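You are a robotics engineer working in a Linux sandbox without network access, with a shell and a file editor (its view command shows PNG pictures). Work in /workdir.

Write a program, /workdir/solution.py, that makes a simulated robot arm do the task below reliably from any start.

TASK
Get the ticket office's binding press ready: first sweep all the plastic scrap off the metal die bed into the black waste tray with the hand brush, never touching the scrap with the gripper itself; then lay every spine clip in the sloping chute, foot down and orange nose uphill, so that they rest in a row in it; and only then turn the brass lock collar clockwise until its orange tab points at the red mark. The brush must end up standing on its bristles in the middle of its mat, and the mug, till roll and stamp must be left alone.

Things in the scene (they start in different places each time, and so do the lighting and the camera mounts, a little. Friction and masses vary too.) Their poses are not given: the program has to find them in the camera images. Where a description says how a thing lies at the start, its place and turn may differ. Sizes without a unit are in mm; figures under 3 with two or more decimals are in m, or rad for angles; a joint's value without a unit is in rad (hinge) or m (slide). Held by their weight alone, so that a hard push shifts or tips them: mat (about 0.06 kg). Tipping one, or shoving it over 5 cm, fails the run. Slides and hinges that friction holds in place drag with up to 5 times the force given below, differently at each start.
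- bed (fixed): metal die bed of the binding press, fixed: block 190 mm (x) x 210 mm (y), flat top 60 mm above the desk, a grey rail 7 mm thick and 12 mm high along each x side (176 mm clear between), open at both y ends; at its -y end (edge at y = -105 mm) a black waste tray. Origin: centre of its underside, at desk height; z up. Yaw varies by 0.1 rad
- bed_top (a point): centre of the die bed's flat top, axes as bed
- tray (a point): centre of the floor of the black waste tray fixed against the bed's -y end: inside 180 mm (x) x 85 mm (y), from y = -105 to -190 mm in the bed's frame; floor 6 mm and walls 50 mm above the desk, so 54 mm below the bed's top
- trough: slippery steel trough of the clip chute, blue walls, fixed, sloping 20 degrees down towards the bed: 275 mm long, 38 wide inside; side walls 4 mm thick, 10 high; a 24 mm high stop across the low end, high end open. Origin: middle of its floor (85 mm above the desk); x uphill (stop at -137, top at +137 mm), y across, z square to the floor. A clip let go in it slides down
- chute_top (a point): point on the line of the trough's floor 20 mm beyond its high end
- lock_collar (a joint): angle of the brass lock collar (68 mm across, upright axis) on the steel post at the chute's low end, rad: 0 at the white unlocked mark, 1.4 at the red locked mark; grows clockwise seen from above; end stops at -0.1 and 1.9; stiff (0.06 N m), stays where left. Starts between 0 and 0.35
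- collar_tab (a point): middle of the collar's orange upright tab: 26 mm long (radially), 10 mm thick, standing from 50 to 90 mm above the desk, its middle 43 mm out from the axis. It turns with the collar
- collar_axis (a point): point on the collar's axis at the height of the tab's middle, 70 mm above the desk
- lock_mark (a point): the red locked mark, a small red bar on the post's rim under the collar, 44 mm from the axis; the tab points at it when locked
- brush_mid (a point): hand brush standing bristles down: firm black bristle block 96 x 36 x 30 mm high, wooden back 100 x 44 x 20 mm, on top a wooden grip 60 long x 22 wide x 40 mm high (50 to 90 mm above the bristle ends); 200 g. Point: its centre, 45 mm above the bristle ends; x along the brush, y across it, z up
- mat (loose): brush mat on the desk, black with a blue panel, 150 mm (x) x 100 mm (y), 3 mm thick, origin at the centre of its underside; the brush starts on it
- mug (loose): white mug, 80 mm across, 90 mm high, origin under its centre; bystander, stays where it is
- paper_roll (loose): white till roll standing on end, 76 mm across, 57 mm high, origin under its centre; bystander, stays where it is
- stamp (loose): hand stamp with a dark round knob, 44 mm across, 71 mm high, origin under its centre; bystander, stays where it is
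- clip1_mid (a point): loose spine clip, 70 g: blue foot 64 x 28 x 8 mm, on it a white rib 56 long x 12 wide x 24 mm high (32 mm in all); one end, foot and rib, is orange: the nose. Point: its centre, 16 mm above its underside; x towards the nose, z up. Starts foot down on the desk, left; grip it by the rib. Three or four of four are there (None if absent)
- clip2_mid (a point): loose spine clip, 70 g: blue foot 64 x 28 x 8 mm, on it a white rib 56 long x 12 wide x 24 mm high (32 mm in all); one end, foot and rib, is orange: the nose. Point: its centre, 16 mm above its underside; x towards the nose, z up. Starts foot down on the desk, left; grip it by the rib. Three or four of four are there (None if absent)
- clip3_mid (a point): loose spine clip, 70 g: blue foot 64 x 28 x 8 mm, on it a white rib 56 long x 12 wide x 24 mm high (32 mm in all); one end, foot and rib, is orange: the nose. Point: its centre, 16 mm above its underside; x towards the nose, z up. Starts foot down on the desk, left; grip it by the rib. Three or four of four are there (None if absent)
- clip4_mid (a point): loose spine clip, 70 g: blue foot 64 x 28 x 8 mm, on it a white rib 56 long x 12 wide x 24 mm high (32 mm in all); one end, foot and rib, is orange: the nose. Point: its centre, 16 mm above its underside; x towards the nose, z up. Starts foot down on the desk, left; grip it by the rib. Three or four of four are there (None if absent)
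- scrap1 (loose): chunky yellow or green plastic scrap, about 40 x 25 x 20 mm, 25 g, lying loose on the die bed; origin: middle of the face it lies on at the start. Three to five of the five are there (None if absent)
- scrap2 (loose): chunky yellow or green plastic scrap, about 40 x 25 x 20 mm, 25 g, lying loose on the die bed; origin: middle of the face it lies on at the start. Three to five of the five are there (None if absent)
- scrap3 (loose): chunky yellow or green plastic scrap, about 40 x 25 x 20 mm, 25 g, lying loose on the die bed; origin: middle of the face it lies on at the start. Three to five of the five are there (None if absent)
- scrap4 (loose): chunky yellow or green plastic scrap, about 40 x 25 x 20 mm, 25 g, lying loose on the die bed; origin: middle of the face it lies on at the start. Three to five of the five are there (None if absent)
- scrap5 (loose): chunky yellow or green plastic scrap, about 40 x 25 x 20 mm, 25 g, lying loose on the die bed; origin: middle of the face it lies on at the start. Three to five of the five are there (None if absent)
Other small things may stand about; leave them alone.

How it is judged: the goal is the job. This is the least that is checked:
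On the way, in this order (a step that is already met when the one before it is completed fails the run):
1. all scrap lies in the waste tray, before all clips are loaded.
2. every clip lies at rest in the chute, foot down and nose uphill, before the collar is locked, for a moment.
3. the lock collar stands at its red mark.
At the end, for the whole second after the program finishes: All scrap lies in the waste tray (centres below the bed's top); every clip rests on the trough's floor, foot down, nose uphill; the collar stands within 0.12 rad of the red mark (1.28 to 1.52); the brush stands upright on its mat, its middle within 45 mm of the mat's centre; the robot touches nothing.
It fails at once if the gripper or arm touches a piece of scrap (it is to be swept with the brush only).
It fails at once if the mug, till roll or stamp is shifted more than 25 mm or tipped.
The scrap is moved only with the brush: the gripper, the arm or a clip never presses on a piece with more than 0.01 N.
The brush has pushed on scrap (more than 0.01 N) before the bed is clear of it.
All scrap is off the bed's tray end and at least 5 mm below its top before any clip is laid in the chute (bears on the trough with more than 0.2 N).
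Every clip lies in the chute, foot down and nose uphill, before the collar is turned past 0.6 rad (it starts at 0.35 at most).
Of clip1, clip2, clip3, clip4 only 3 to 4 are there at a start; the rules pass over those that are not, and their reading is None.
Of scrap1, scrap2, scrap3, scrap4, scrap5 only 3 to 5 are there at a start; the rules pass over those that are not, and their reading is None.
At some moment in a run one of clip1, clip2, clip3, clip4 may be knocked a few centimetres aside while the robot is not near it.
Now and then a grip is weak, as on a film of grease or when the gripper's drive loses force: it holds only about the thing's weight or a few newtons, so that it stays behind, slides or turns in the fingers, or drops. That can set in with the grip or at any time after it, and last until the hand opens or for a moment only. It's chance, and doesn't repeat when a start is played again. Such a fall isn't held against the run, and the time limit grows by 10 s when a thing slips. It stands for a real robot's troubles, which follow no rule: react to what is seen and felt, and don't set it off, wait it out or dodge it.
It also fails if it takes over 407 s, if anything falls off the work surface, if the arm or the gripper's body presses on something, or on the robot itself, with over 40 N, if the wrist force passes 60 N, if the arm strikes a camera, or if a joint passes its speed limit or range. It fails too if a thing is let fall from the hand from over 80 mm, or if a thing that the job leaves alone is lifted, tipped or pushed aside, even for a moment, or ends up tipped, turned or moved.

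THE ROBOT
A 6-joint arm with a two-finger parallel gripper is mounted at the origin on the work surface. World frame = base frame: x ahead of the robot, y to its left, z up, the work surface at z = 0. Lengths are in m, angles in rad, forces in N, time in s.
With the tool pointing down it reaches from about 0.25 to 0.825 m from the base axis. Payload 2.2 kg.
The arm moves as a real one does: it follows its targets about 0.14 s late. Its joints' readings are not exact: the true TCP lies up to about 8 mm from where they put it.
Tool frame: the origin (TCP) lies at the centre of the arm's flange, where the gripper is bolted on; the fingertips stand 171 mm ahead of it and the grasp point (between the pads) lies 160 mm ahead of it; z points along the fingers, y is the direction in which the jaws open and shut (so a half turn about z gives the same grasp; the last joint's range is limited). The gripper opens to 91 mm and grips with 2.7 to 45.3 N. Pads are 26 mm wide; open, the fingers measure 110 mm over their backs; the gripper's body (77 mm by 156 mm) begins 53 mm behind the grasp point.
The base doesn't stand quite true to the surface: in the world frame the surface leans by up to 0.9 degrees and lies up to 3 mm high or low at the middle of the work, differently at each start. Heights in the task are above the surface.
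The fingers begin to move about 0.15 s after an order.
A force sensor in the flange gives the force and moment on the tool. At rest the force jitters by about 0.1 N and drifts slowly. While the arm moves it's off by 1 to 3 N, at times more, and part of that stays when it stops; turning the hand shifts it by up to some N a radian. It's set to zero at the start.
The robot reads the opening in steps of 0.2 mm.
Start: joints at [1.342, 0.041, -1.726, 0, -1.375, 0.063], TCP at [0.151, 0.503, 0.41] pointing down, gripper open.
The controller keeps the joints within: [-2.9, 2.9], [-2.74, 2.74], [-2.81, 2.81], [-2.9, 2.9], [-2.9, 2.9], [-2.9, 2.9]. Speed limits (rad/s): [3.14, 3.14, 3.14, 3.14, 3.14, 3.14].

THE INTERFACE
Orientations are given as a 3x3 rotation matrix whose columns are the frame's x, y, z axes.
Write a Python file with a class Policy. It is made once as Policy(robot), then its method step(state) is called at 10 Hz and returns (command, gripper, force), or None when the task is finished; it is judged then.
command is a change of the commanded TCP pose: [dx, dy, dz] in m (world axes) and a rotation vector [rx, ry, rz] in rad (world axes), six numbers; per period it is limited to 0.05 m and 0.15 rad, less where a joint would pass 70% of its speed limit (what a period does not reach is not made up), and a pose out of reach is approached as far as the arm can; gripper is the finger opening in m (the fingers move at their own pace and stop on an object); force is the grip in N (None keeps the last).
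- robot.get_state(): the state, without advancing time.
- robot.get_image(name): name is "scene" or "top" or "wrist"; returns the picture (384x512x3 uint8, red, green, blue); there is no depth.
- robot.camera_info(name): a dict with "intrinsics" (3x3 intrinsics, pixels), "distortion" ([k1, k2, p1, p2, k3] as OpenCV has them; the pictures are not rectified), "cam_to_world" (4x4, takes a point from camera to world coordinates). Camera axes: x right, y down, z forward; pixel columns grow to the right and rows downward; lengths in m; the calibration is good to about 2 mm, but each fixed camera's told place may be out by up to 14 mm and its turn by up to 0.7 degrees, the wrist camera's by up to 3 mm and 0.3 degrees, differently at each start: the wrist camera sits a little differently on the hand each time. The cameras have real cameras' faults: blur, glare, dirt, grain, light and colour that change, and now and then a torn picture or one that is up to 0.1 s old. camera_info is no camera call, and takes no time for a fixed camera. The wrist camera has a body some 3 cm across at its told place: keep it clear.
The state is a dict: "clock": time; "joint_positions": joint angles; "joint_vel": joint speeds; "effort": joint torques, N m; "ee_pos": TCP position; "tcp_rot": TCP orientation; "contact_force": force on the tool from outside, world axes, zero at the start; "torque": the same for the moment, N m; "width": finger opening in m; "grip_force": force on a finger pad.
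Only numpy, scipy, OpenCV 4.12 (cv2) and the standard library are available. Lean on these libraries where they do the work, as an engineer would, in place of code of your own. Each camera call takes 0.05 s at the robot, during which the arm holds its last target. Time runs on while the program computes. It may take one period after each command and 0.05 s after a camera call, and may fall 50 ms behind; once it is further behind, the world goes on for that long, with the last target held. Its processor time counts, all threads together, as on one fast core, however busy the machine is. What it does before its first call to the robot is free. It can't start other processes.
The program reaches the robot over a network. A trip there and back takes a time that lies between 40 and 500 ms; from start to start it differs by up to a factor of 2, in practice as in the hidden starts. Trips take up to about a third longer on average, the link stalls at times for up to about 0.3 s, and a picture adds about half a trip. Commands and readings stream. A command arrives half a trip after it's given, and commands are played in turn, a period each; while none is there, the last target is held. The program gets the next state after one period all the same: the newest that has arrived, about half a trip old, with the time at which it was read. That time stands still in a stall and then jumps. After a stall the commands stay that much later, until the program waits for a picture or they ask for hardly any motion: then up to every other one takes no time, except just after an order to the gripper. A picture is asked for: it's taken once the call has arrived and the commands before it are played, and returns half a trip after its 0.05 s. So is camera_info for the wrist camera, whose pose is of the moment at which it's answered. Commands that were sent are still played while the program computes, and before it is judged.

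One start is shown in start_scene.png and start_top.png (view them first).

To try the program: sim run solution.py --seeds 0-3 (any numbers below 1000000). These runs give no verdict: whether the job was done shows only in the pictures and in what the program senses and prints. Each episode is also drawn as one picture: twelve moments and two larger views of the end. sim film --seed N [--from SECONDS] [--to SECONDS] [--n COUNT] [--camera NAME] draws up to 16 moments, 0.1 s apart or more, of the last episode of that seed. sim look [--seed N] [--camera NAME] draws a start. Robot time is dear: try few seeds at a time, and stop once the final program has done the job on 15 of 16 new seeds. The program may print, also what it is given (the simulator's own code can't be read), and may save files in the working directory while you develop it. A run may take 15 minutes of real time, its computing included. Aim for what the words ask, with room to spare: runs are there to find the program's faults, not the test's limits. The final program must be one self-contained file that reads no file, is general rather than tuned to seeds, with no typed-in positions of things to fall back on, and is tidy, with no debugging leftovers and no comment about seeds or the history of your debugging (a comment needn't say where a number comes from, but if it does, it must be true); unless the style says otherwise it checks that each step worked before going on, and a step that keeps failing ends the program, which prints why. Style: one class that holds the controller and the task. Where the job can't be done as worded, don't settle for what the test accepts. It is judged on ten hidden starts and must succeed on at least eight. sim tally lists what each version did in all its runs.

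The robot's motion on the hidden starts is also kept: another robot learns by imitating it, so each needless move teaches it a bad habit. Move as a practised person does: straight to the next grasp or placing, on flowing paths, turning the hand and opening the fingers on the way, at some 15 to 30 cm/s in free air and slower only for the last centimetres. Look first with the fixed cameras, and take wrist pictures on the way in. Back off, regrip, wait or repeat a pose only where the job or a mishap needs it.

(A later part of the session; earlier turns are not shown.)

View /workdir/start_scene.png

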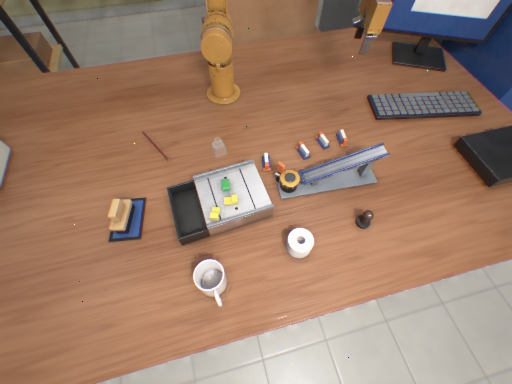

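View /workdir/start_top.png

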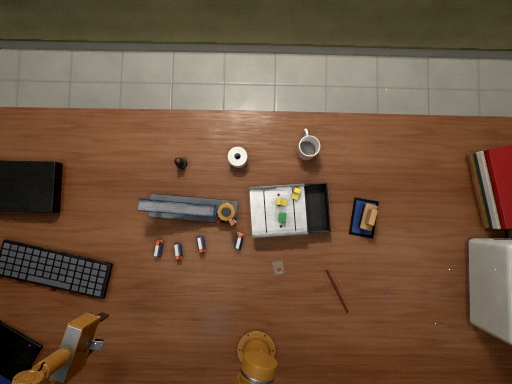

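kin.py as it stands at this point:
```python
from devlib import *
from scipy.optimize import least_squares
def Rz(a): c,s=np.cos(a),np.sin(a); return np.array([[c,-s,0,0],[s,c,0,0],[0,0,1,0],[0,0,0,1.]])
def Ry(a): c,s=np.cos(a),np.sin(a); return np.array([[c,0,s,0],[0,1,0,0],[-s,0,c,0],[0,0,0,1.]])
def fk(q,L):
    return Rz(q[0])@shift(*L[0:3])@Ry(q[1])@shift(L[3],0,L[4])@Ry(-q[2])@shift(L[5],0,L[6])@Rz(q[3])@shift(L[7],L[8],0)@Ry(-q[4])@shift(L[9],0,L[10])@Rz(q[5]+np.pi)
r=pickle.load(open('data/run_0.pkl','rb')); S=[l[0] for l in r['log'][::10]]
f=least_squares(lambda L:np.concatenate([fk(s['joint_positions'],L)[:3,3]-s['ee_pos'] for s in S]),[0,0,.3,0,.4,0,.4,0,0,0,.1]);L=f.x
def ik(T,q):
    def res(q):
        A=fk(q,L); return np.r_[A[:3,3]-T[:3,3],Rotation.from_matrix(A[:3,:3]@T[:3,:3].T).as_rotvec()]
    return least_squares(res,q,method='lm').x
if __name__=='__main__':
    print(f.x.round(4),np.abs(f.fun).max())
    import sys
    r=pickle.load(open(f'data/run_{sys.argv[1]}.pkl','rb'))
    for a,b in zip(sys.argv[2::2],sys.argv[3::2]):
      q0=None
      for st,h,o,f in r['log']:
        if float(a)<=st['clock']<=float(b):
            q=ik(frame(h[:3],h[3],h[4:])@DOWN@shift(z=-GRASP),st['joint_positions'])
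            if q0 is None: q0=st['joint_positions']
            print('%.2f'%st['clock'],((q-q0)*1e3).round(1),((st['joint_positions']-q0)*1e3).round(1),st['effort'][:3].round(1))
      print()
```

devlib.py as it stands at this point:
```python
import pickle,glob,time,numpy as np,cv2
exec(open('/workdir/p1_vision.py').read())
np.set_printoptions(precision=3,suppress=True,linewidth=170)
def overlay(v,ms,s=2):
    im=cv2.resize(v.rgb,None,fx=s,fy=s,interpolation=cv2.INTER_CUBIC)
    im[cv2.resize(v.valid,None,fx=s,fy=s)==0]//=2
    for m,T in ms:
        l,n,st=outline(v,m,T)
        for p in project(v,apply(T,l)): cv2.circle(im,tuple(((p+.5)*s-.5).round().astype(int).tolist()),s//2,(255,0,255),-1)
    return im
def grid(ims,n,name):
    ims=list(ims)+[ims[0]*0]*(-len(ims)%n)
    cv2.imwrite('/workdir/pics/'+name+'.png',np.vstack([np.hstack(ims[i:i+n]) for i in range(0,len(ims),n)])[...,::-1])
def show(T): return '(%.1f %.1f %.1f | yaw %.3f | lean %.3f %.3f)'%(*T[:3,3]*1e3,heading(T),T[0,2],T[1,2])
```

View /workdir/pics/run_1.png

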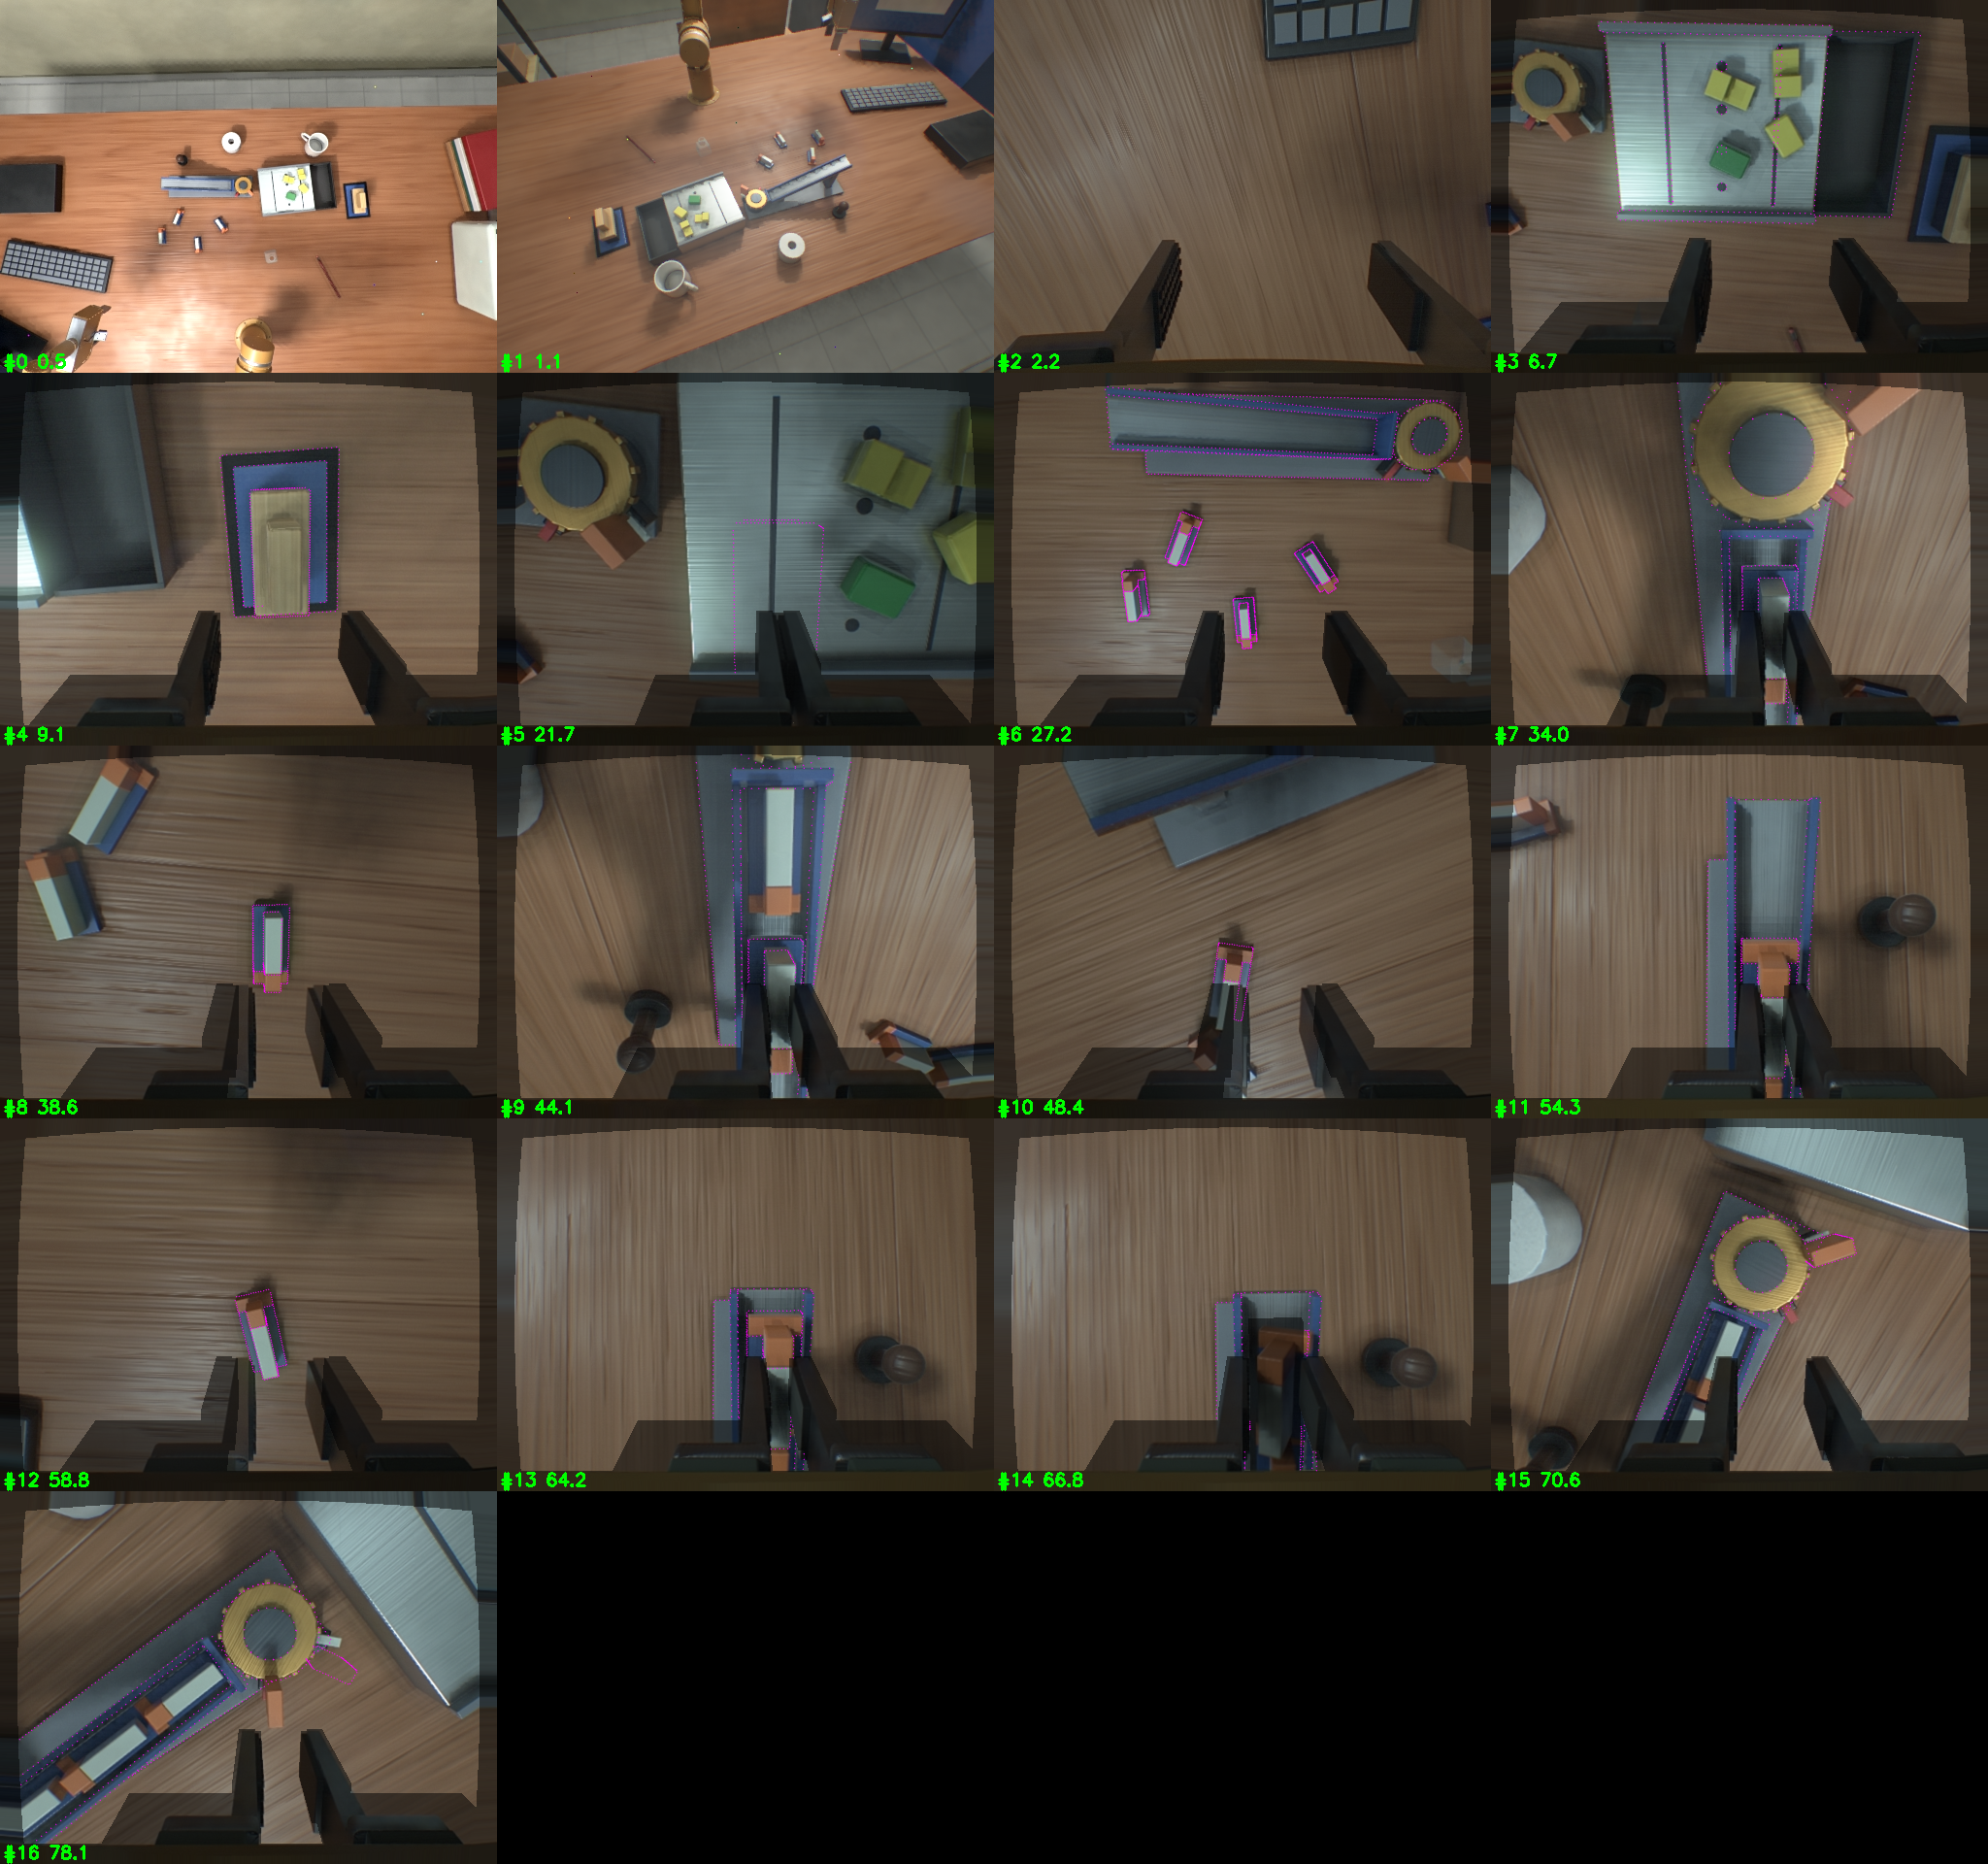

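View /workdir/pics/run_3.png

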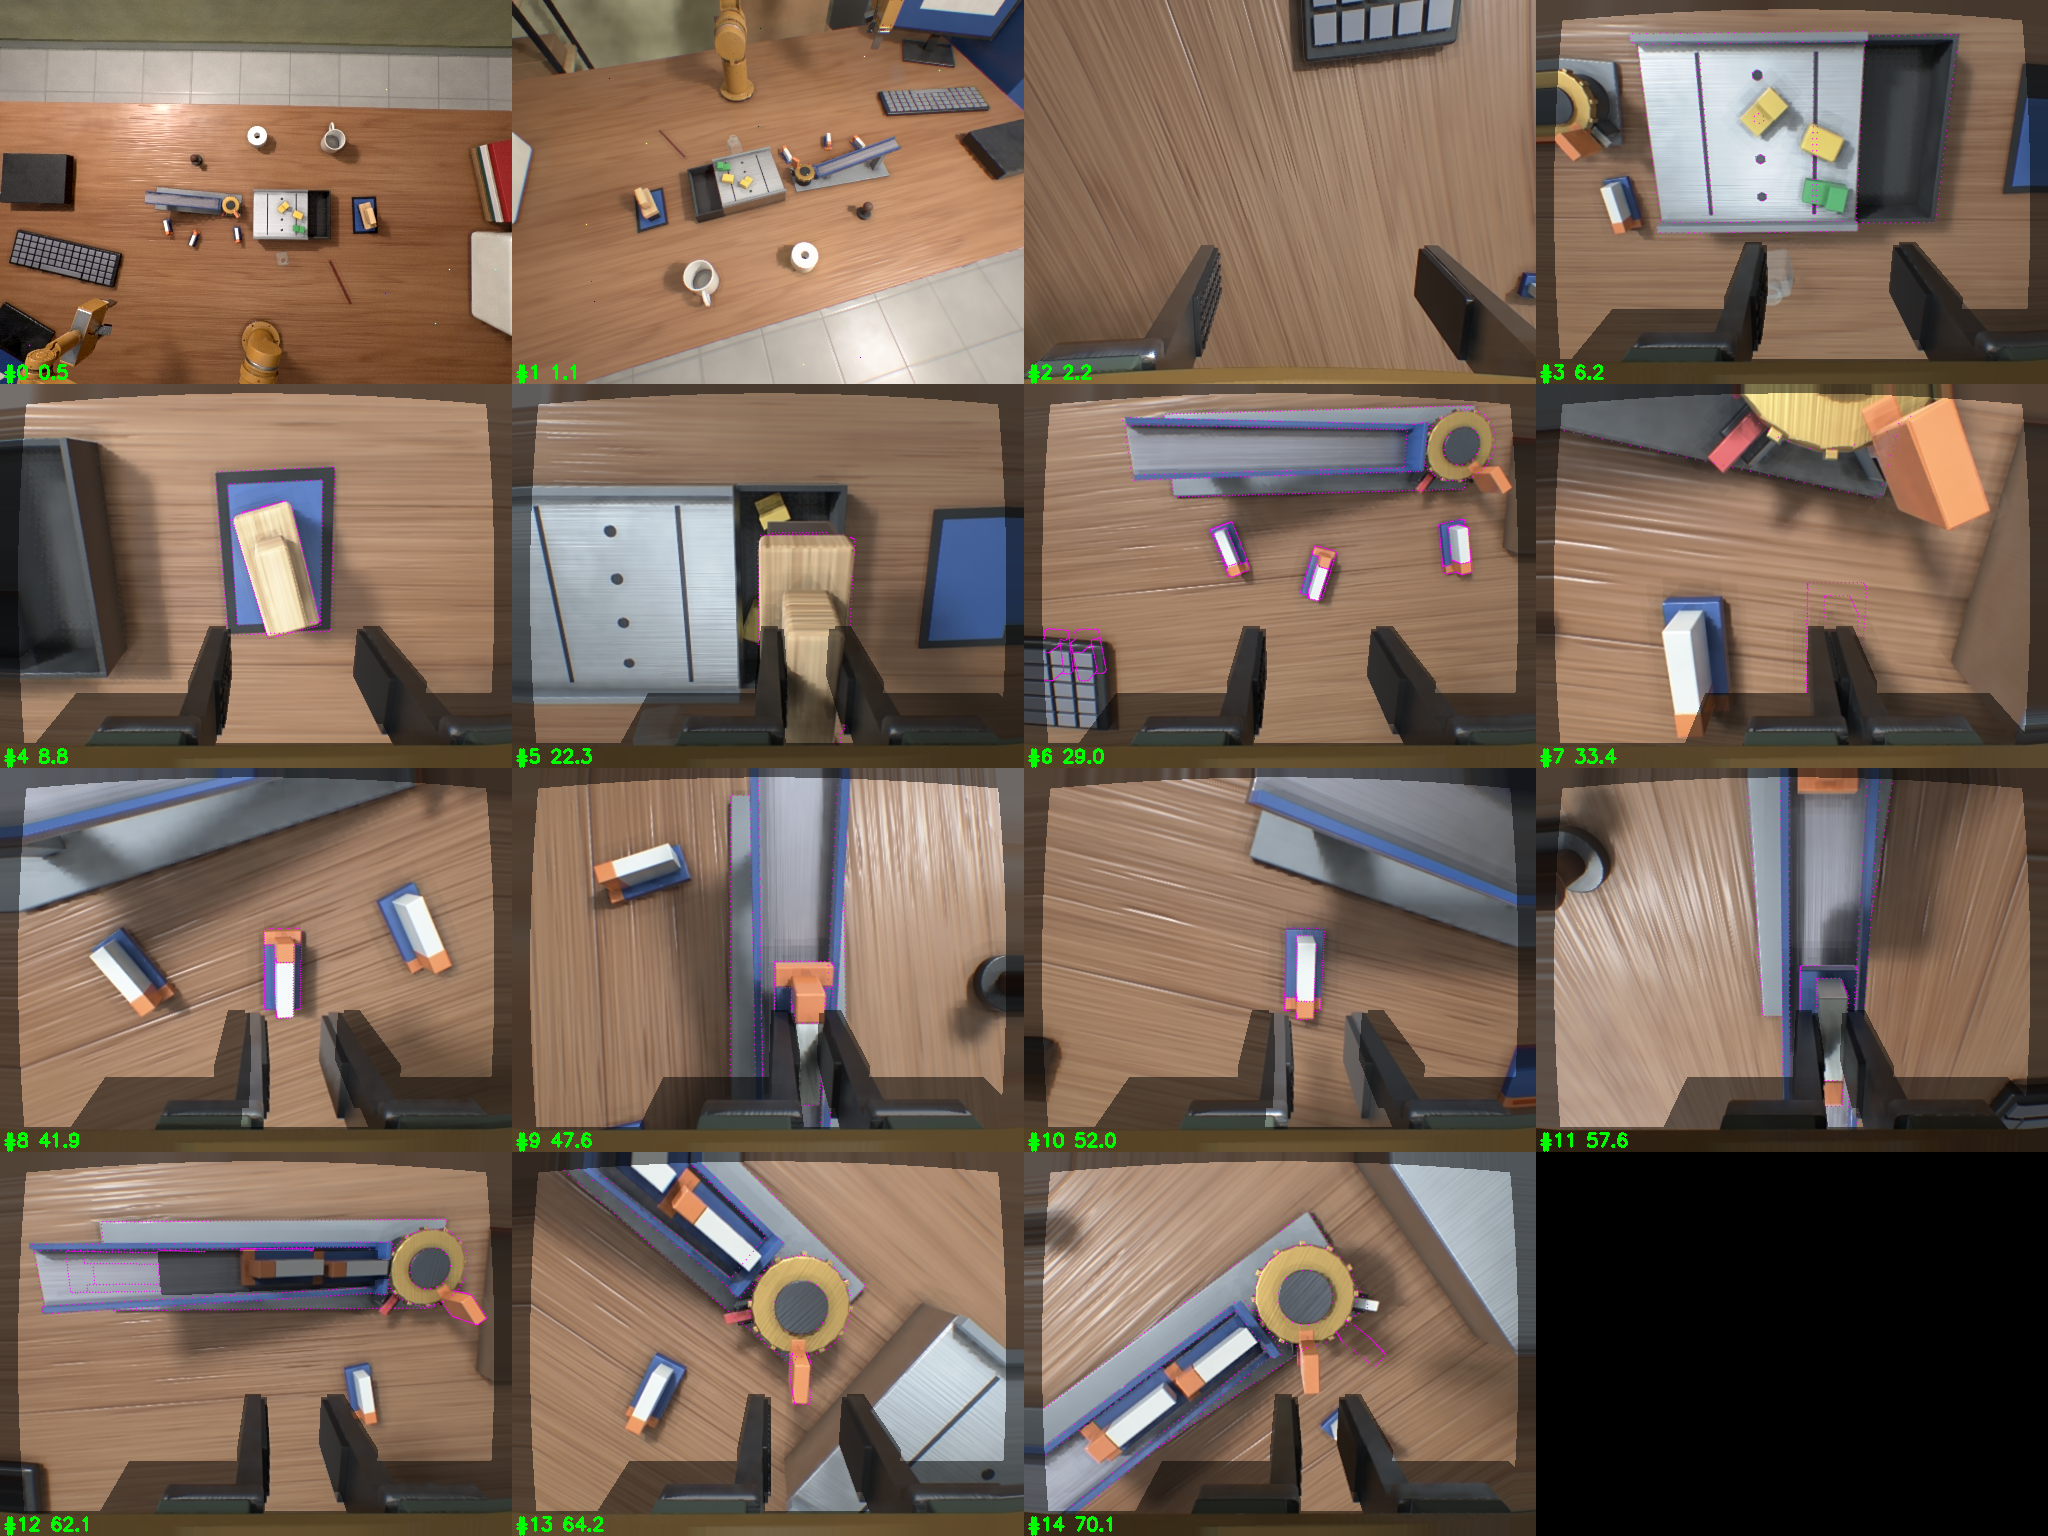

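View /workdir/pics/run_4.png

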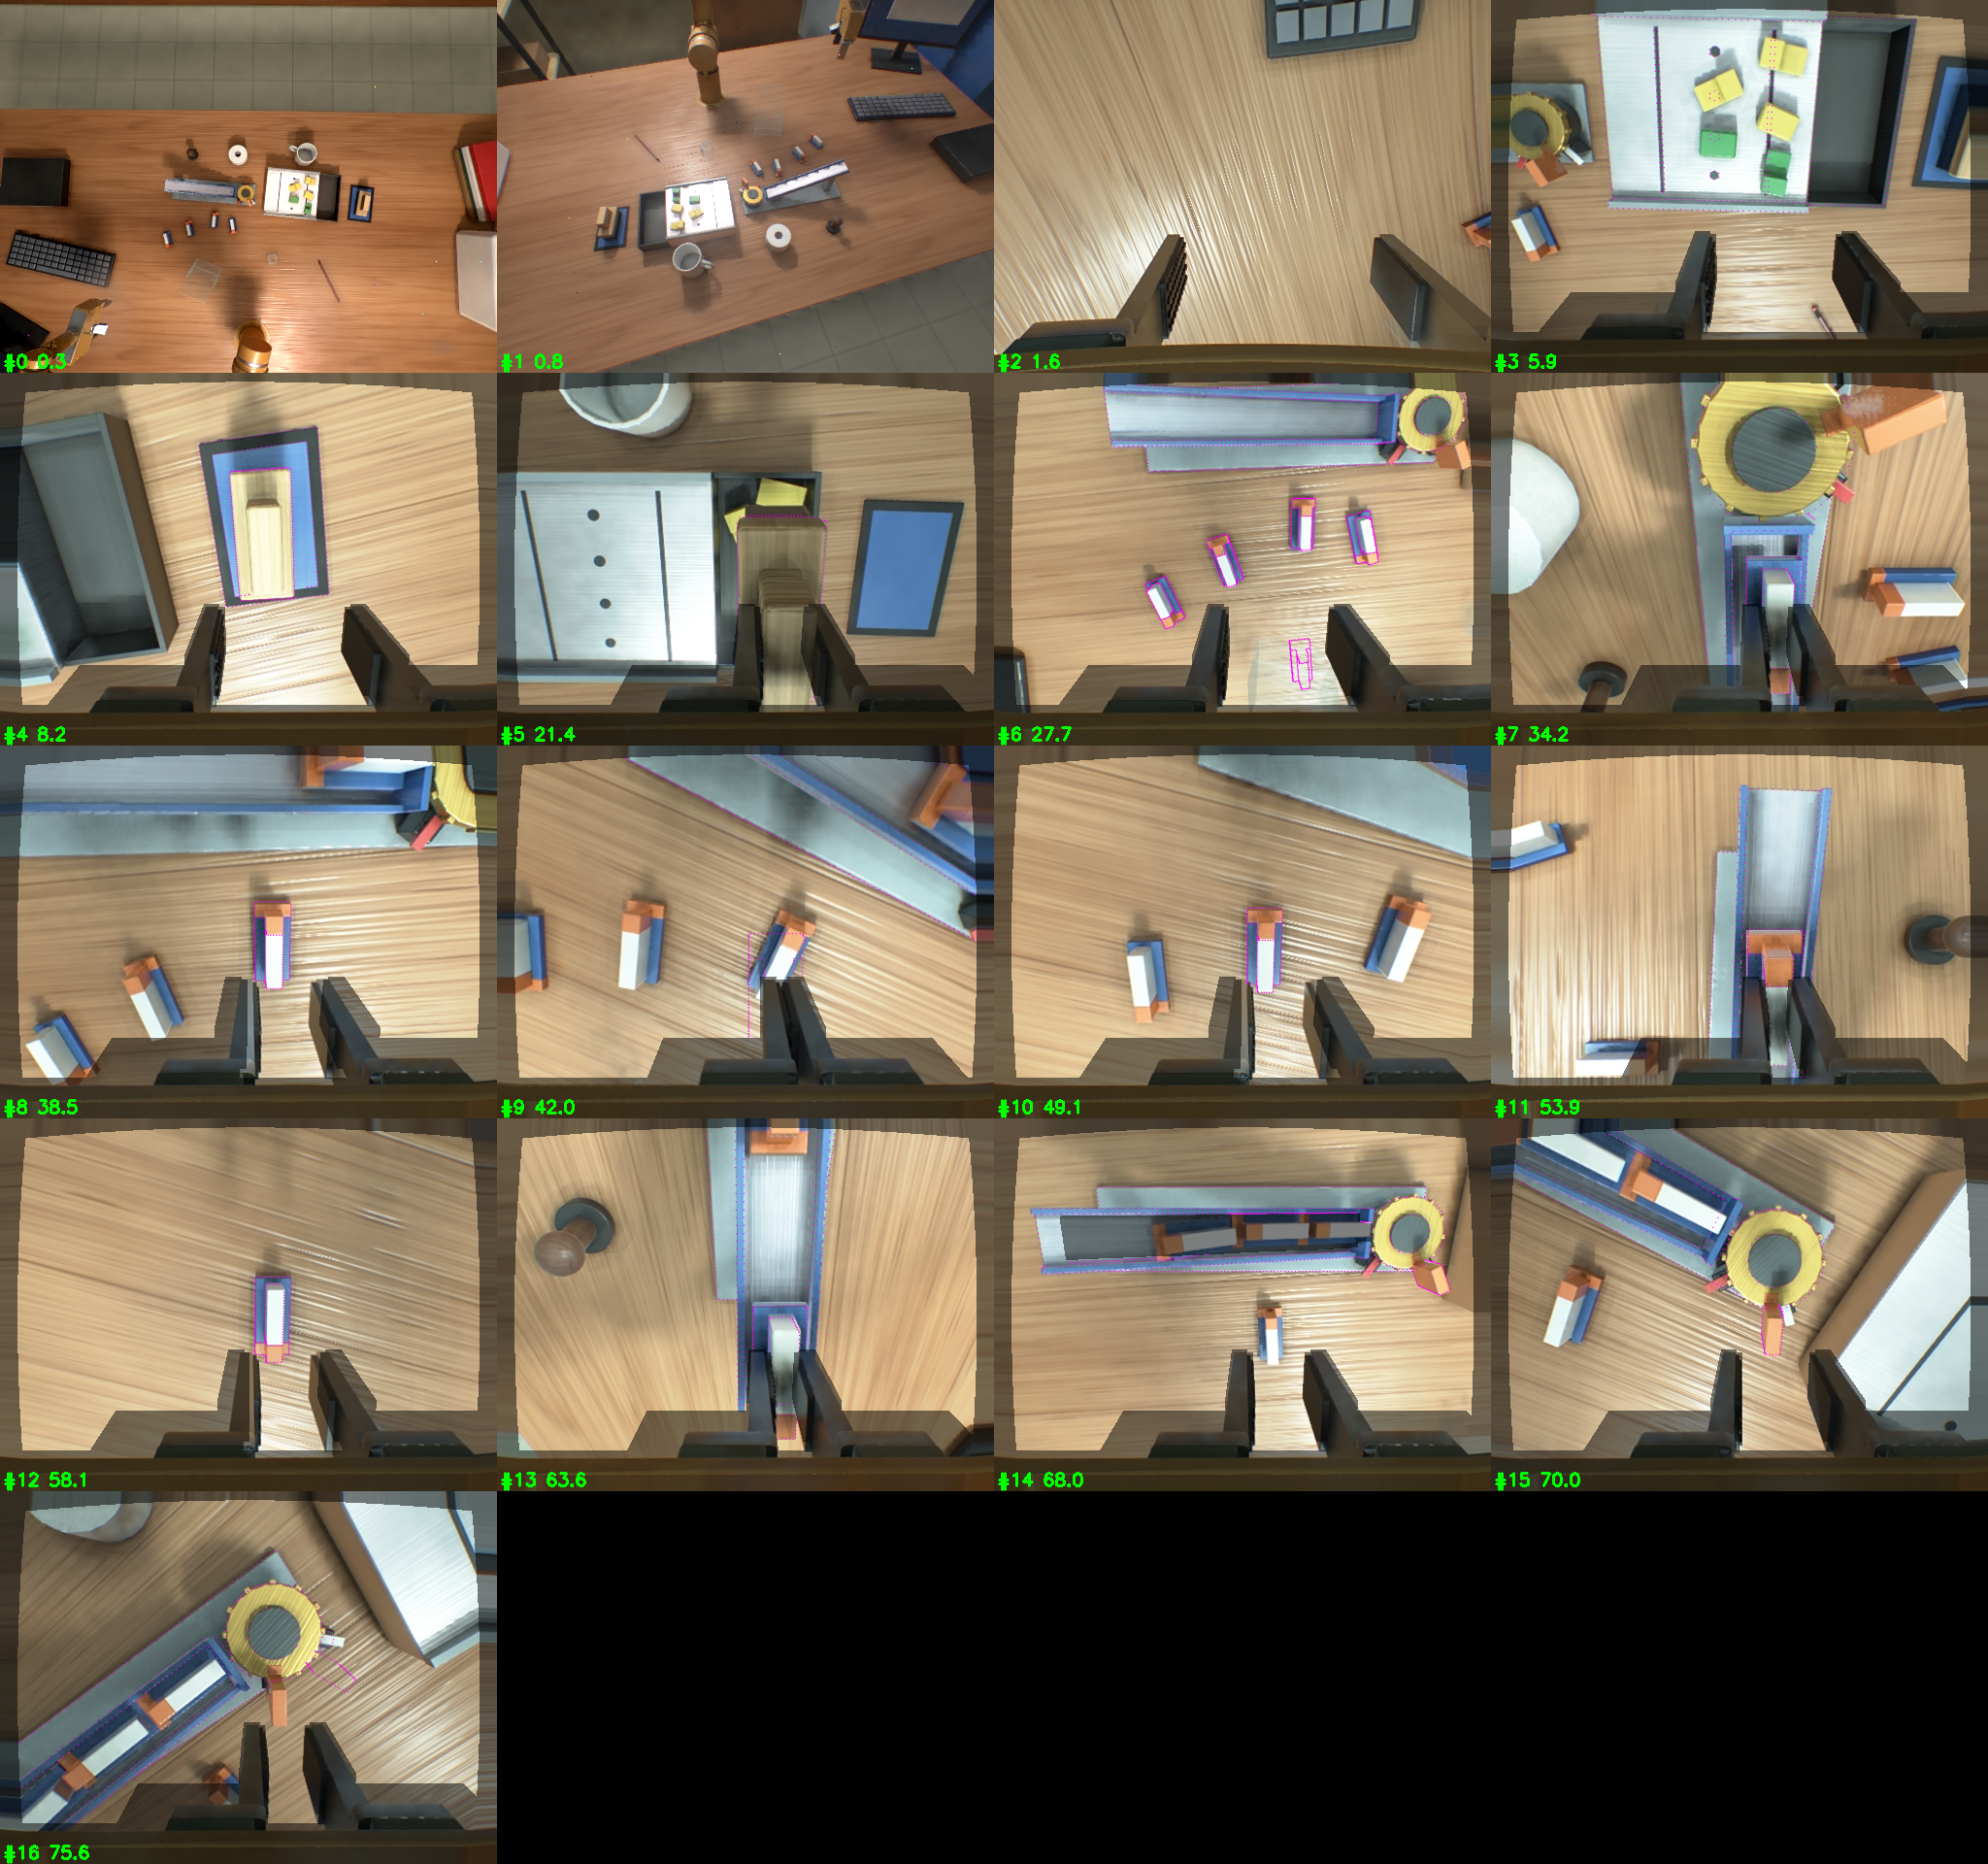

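```bash
cd /workdir; cat > ident.py <<'E'
from kin import *
import sys
def segments(r):
    log=r['log']; ks=[p[3] for p in r['pics'][2:]]+[len(log)]; out=[]
    for pi,(a,b) in enumerate(zip(ks[:-1],ks[1:])):
        if b-a<12: continue
        b=min(b,a+60); st0=r['pics'][2+pi][2]; q=st0['joint_positions']; Q=[]
        for st,h,o,f in log[a:b]:
            q=ik(frame(h[:3],h[3],h[4:])@DOWN@shift(z=-GRASP),q); Q.append(q)
        S=[l[0] for l in log[a+1:b]]
        if max(np.linalg.norm(s['contact_force']-t['contact_force']) for s,t in zip(S,S[1:]))>7: continue
        out.append(dict(q0=st0['joint_positions'],Q=np.array(Q),t=np.array([s['clock'] for s in S])-st0['clock'],q=np.array([s['joint_positions'] for s in S]),e0=st0['effort'],e=np.array([s['effort'] for s in S])))
    return out
dt=.01
def sim(P,offs,segs,I0):
    d,Ti,Td=np.exp(P[:18].reshape(3,6)); tau=np.exp(P[18])
    T=np.arange(0,7,dt)
    R=np.array([[np.interp(T-o,np.arange(len(s['Q'])+1)*.1,np.r_[s['q0'][j],s['Q'][:,j]]) for j in range(6)] for s,o in zip(segs,offs)])
    q=R[:,:,0].copy(); r=q.copy(); I=I0*d; out=np.zeros_like(R)
    for k in range(len(T)):
        rd=(R[:,:,k]-r)/tau; r=r+rd*dt; e=r-q; u=e+I+Td*rd*P[19]
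        q=q+dt*(u-np.clip(u,-d,d))/(Td+dt); I=I+dt*e/Ti; out[:,:,k]=q
    return [np.array([np.interp(s['t'],T,o[j]) for j in range(6)]).T-s['q'] for s,o in zip(segs,out)]
for seed in sys.argv[1:]:
    segs=segments(pickle.load(open(f'data/run_{seed}.pkl','rb'))); n=len(segs)
    for s in segs:
        m=s['t']<2.2; s['t']=s['t'][m]; s['q']=s['q'][m]
    x=np.r_[np.log([.003]*6+[.5]*6+[.04]*6+[.1]),1,np.full(n,.4),np.zeros(6*n)]
    def res(x): return np.r_[np.concatenate(sim(x[:20],x[20:20+n],segs,np.tanh(x[20+n:].reshape(n,6)))).ravel()*1e3,x[20+n:]*.3,(x[:20]-x0[:20])*.5]
    x0=x.copy()
    f=least_squares(res,x,loss='soft_l1',max_nfev=18,diff_step=None,x_scale=np.r_[np.ones(20),np.full(n,.05),np.ones(6*n)])
    print(seed,n,'dead mrad',np.exp(f.x[:6])*1e3,'Ti',np.exp(f.x[6:12]),'Td',np.exp(f.x[12:18]),np.exp(f.x[18]),f.x[19],'med',np.median(np.abs(f.fun)),'offs',f.x[20:20+n])
E
sed -i 's/T=np.arange(0,7,dt)/T=np.arange(0,2.3,dt)/' ident.py
for s in 0 1 2 4; do OMP_NUM_THREADS=1 python3 ident.py $s & done; wait
```

```text
4 12 dead mrad [2.252 4.873 4.154 3.965 4.887 2.162] Ti [0.303 0.224 0.362 0.442 0.43  0.183] Td [0.05  0.061 0.023 0.031 0.026 0.035] 0.1306246814114943 0.7626735582870035 med 0.5380411922635908 offs [0.551 0.424 0.451 0.66  0.337 0.395 0.335 0.39  0.358 0.388 0.326 0.428]
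0 12 dead mrad [6.21  4.255 7.981 6.929 6.055 3.235] Ti [0.204 0.169 0.198 0.164 0.185 0.162] Td [0.036 0.046 0.037 0.    0.037 0.042] 0.18029401879525894 -0.4363352807661449 med 0.4433565781439799 offs [0.526 0.379 0.413 0.493 0.55  0.325 0.426 0.342 0.374 0.352 0.408 0.357]
1 12 dead mrad [ 2.105  1.851 12.065  2.317  6.297  2.433] Ti [0.168 0.143 0.242 0.169 0.183 0.183] Td [0.047 0.058 0.026 0.016 0.043 0.046] 0.19671459043518047 -0.843752951672939 med 0.4748726817870308 offs [0.539 0.398 0.48  0.372 0.513 0.357 0.414 0.334 0.393 0.377 0.446 0.392]
2 13 dead mrad [2.223 5.106 6.319 2.314 3.633 1.941] Ti [0.494 0.403 0.403 0.327 0.971 1.339] Td [0.018 0.03  0.063 0.038 0.016 0.029] 0.09695765860607711 1.2646289136983357 med 0.419472012584049 offs [0.542 0.375 0.415 0.337 0.575 0.324 0.404 0.308 0.405 0.356 0.463 0.323 0.39 ]
```

```bash
cd /workdir; python3 kin.py 1 62.3 65.4 | cut -c1-150; cat > t5.py <<'E'
from devlib import *
for s in (1,2,3,4):
    r=pickle.load(open(f'data/run_{s}.pkl','rb'))
    print(s,[tuple(((st['ee_pos']+st['tcp_rot'][:,2]*.16-r['log'][k-1][1][:3])*1e3).round(1).tolist()) for n,im,st,k in r['pics'][3:]])
E
python3 t5.py
```

```text
[ 0.     0.011  0.249  0.     0.392 -0.     0.518 -0.    -0.044  0.     0.129] 2.1796364713111416e-10
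62.37 [-281.2   42.1  194.7  182.8  -87.7 -991.1] [0. 0. 0. 0. 0. 0.] [ -6.2 -21.9  19.8]
62.48 [ -326.2    78.5   237.8   209.3   -97.5 -1126.5] [ -26.9  -24.5   17.5   24.1  -24.5 -140.3] [ -6.8 -19.   20.3]
62.58 [ -367.7   118.6   283.1   233.8  -107.7 -1250.7] [ -61.6  -33.9   37.6   49.   -40.3 -284.5] [ -6.6 -18.6  20.7]
62.67 [ -401.6   157.7   325.2   254.7  -115.9 -1355.8] [-100.3  -34.2   59.3   74.2  -50.7 -425.8] [-5.8 -3.8 21.6]
62.77 [ -425.    191.2   357.5   270.7  -118.9 -1434.3] [-150.7  -26.    90.3  105.6  -60.3 -597.2] [-5.2 -1.4 21.1]
62.88 [ -437.1   215.5   375.9   281.   -115.5 -1482. ] [-202.5   -5.3  125.5  137.4  -69.5 -765.5] [-4.8 -2.9 21.7]
62.97 [ -440.6   230.3   382.1   286.3  -107.8 -1504. ] [-241.9   16.5  155.7  161.4  -76.8 -889.5] [-4.7 -3.3 21.9]
63.08 [ -439.8   237.7   381.8   288.4  -100.2 -1510.2] [ -295.5    54.2   202.7   193.4   -87.6 -1053.4] [-4.3 -4.2 21.9]
63.17 [ -438.3   240.6   380.1   288.9   -95.4 -1510.6] [ -335.2    88.7   242.6   216.8   -96.4 -1172.4] [-3.5 -6.2 21.4]
63.27 [ -437.9   241.5   379.5   289.1   -93.8 -1510.7] [ -373.6   127.8   285.9   239.7  -105.1 -1287.3] [-2.4 -9.2 20.3]
63.38 [ -437.9   241.5   379.5   289.1   -93.8 -1510.7] [ -403.5   164.4   323.3   258.5  -110.4 -1380.1] [ -1.4 -12.4  19.1]
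63.48 [ -437.9   241.5   379.5   289.1   -93.8 -1510.7] [ -422.8   194.2   349.8   272.2  -111.1 -1445.6] [ -1.2 -14.7  18.4]
63.58 [ -437.    241.    377.4   288.5   -91.3 -1511. ] [ -432.6   216.5   364.6   281.3  -111.1 -1486.4] [ -2.1 -15.3  19.4]
64.38 [ -436.6   241.7   376.5   288.9   -89.9 -1511.1] [ -437.3   241.    377.9   288.3   -91.6 -1511. ] [ -3.6 -13.5  19.8]
64.46 [ -435.6   243.1   374.8   289.7   -87.1 -1511.4] [ -437.3   241.1   378.    288.3   -91.6 -1511. ] [ -3.6 -13.5  19.8]
64.58 [ -434.2   245.6   372.6   290.7   -82.8 -1511.7] [ -437.3   241.1   378.    288.3   -91.6 -1511. ] [ -3.6 -13.5  19.9]
64.67 [ -432.4   248.9   370.3   291.7   -77.3 -1512.2] [ -437.3   241.1   378.    288.3   -91.5 -1511. ] [ -3.6 -13.5  19.9]
64.77 [ -430.7   252.3   368.2   292.6   -71.6 -1512.6] [ -437.3   241.1   378.1   288.3   -91.5 -1511. ] [ -3.5 -13.4  19.7]
64.87 [ -429.2   255.4   366.7   293.3   -67.  -1513. ] [ -437.3   241.3   378.1   288.3   -91.  -1511. ] [ -2.9 -13.3  18.9]
64.97 [ -428.2   257.5   365.7   293.7   -63.8 -1513.2] [ -437.3   241.9   378.    288.4   -89.8 -1511. ] [ -1.8 -13.1  17.3]
65.07 [ -427.8   258.5   365.3   293.9   -62.3 -1513.3] [ -437.3   243.2   378.1   289.8   -87.2 -1511. ] [  0.2 -12.9  14.3]
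65.17 [ -427.6   258.8   365.1   294.    -61.7 -1513.4] [ -437.3   245.4   378.1   290.5   -83.3 -1511.6] [  3.2 -12.9  10. ]
65.24 [ -427.6   258.8   365.1   294.    -61.7 -1513.4] [ -437.    247.6   378.    291.2   -79.7 -1511.9] [  4.  -13.7   6.5]
65.37 [ -427.6   258.8   365.1   294.    -61.7 -1513.4] [ -435.5   249.9   377.1   291.5   -74.6 -1512.4] [ 6.2 -7.4  2.7]

1 [(0.1, 0.3, 0.9), (0.4, 0.1, 0.3), (-0.9, 0.2, -1.9), (0.6, -0.8, 1.5), (-0.1, 0.0, 0.1), (0.2, 0.1, -0.1), (-0.2, -0.5, 0.1), (0.3, 0.4, 0.3), (-0.3, 0.2, -0.4), (0.5, -0.0, 0.5), (-0.2, 0.1, -0.4), (-2.4, 0.7, -3.4), (1.6, -1.1, 4.0), (-0.8, 0.6, -1.0)]
2 [(-0.0, 0.4, 0.8), (0.4, -0.0, 0.1), (-0.3, -0.3, -0.6), (0.1, -0.2, 0.5), (-0.4, -0.1, -0.1), (0.8, 0.1, 0.0), (-0.3, -0.7, 0.2), (0.4, 0.4, -0.0), (-0.6, 0.4, -0.1), (0.6, -0.1, -0.2), (-0.9, 0.5, 0.3), (0.6, -0.3, -0.0), (-0.3, -0.1, 0.6), (0.2, 0.2, -1.0)]
3 [(0.0, 0.5, 0.8), (0.3, -0.3, 0.3), (-0.1, 0.0, -0.7), (-0.2, -0.2, 0.4), (-0.2, 0.0, -1.9), (1.0, 0.0, 3.2), (0.2, -0.7, -1.5), (-0.2, 0.0, -0.2), (-0.0, 0.5, 0.3), (-0.2, -0.3, -0.6), (0.5, 0.8, 1.6), (-0.3, -0.2, -1.4)]
4 [(-0.2, 0.5, 0.9), (0.6, -0.1, 0.3), (-0.2, -0.1, -0.7), (0.1, -0.5, 0.4), (-0.1, 0.4, -0.1), (0.5, -0.2, 0.2), (-4.9, 0.9, -5.7), (5.1, -0.9, 5.6), (-0.7, 0.1, -0.1), (0.8, -0.1, 0.7), (-0.4, -0.5, -0.5), (0.1, 0.8, 0.0), (-0.4, 0.5, 0.7), (0.3, -0.1, -0.9)]
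```

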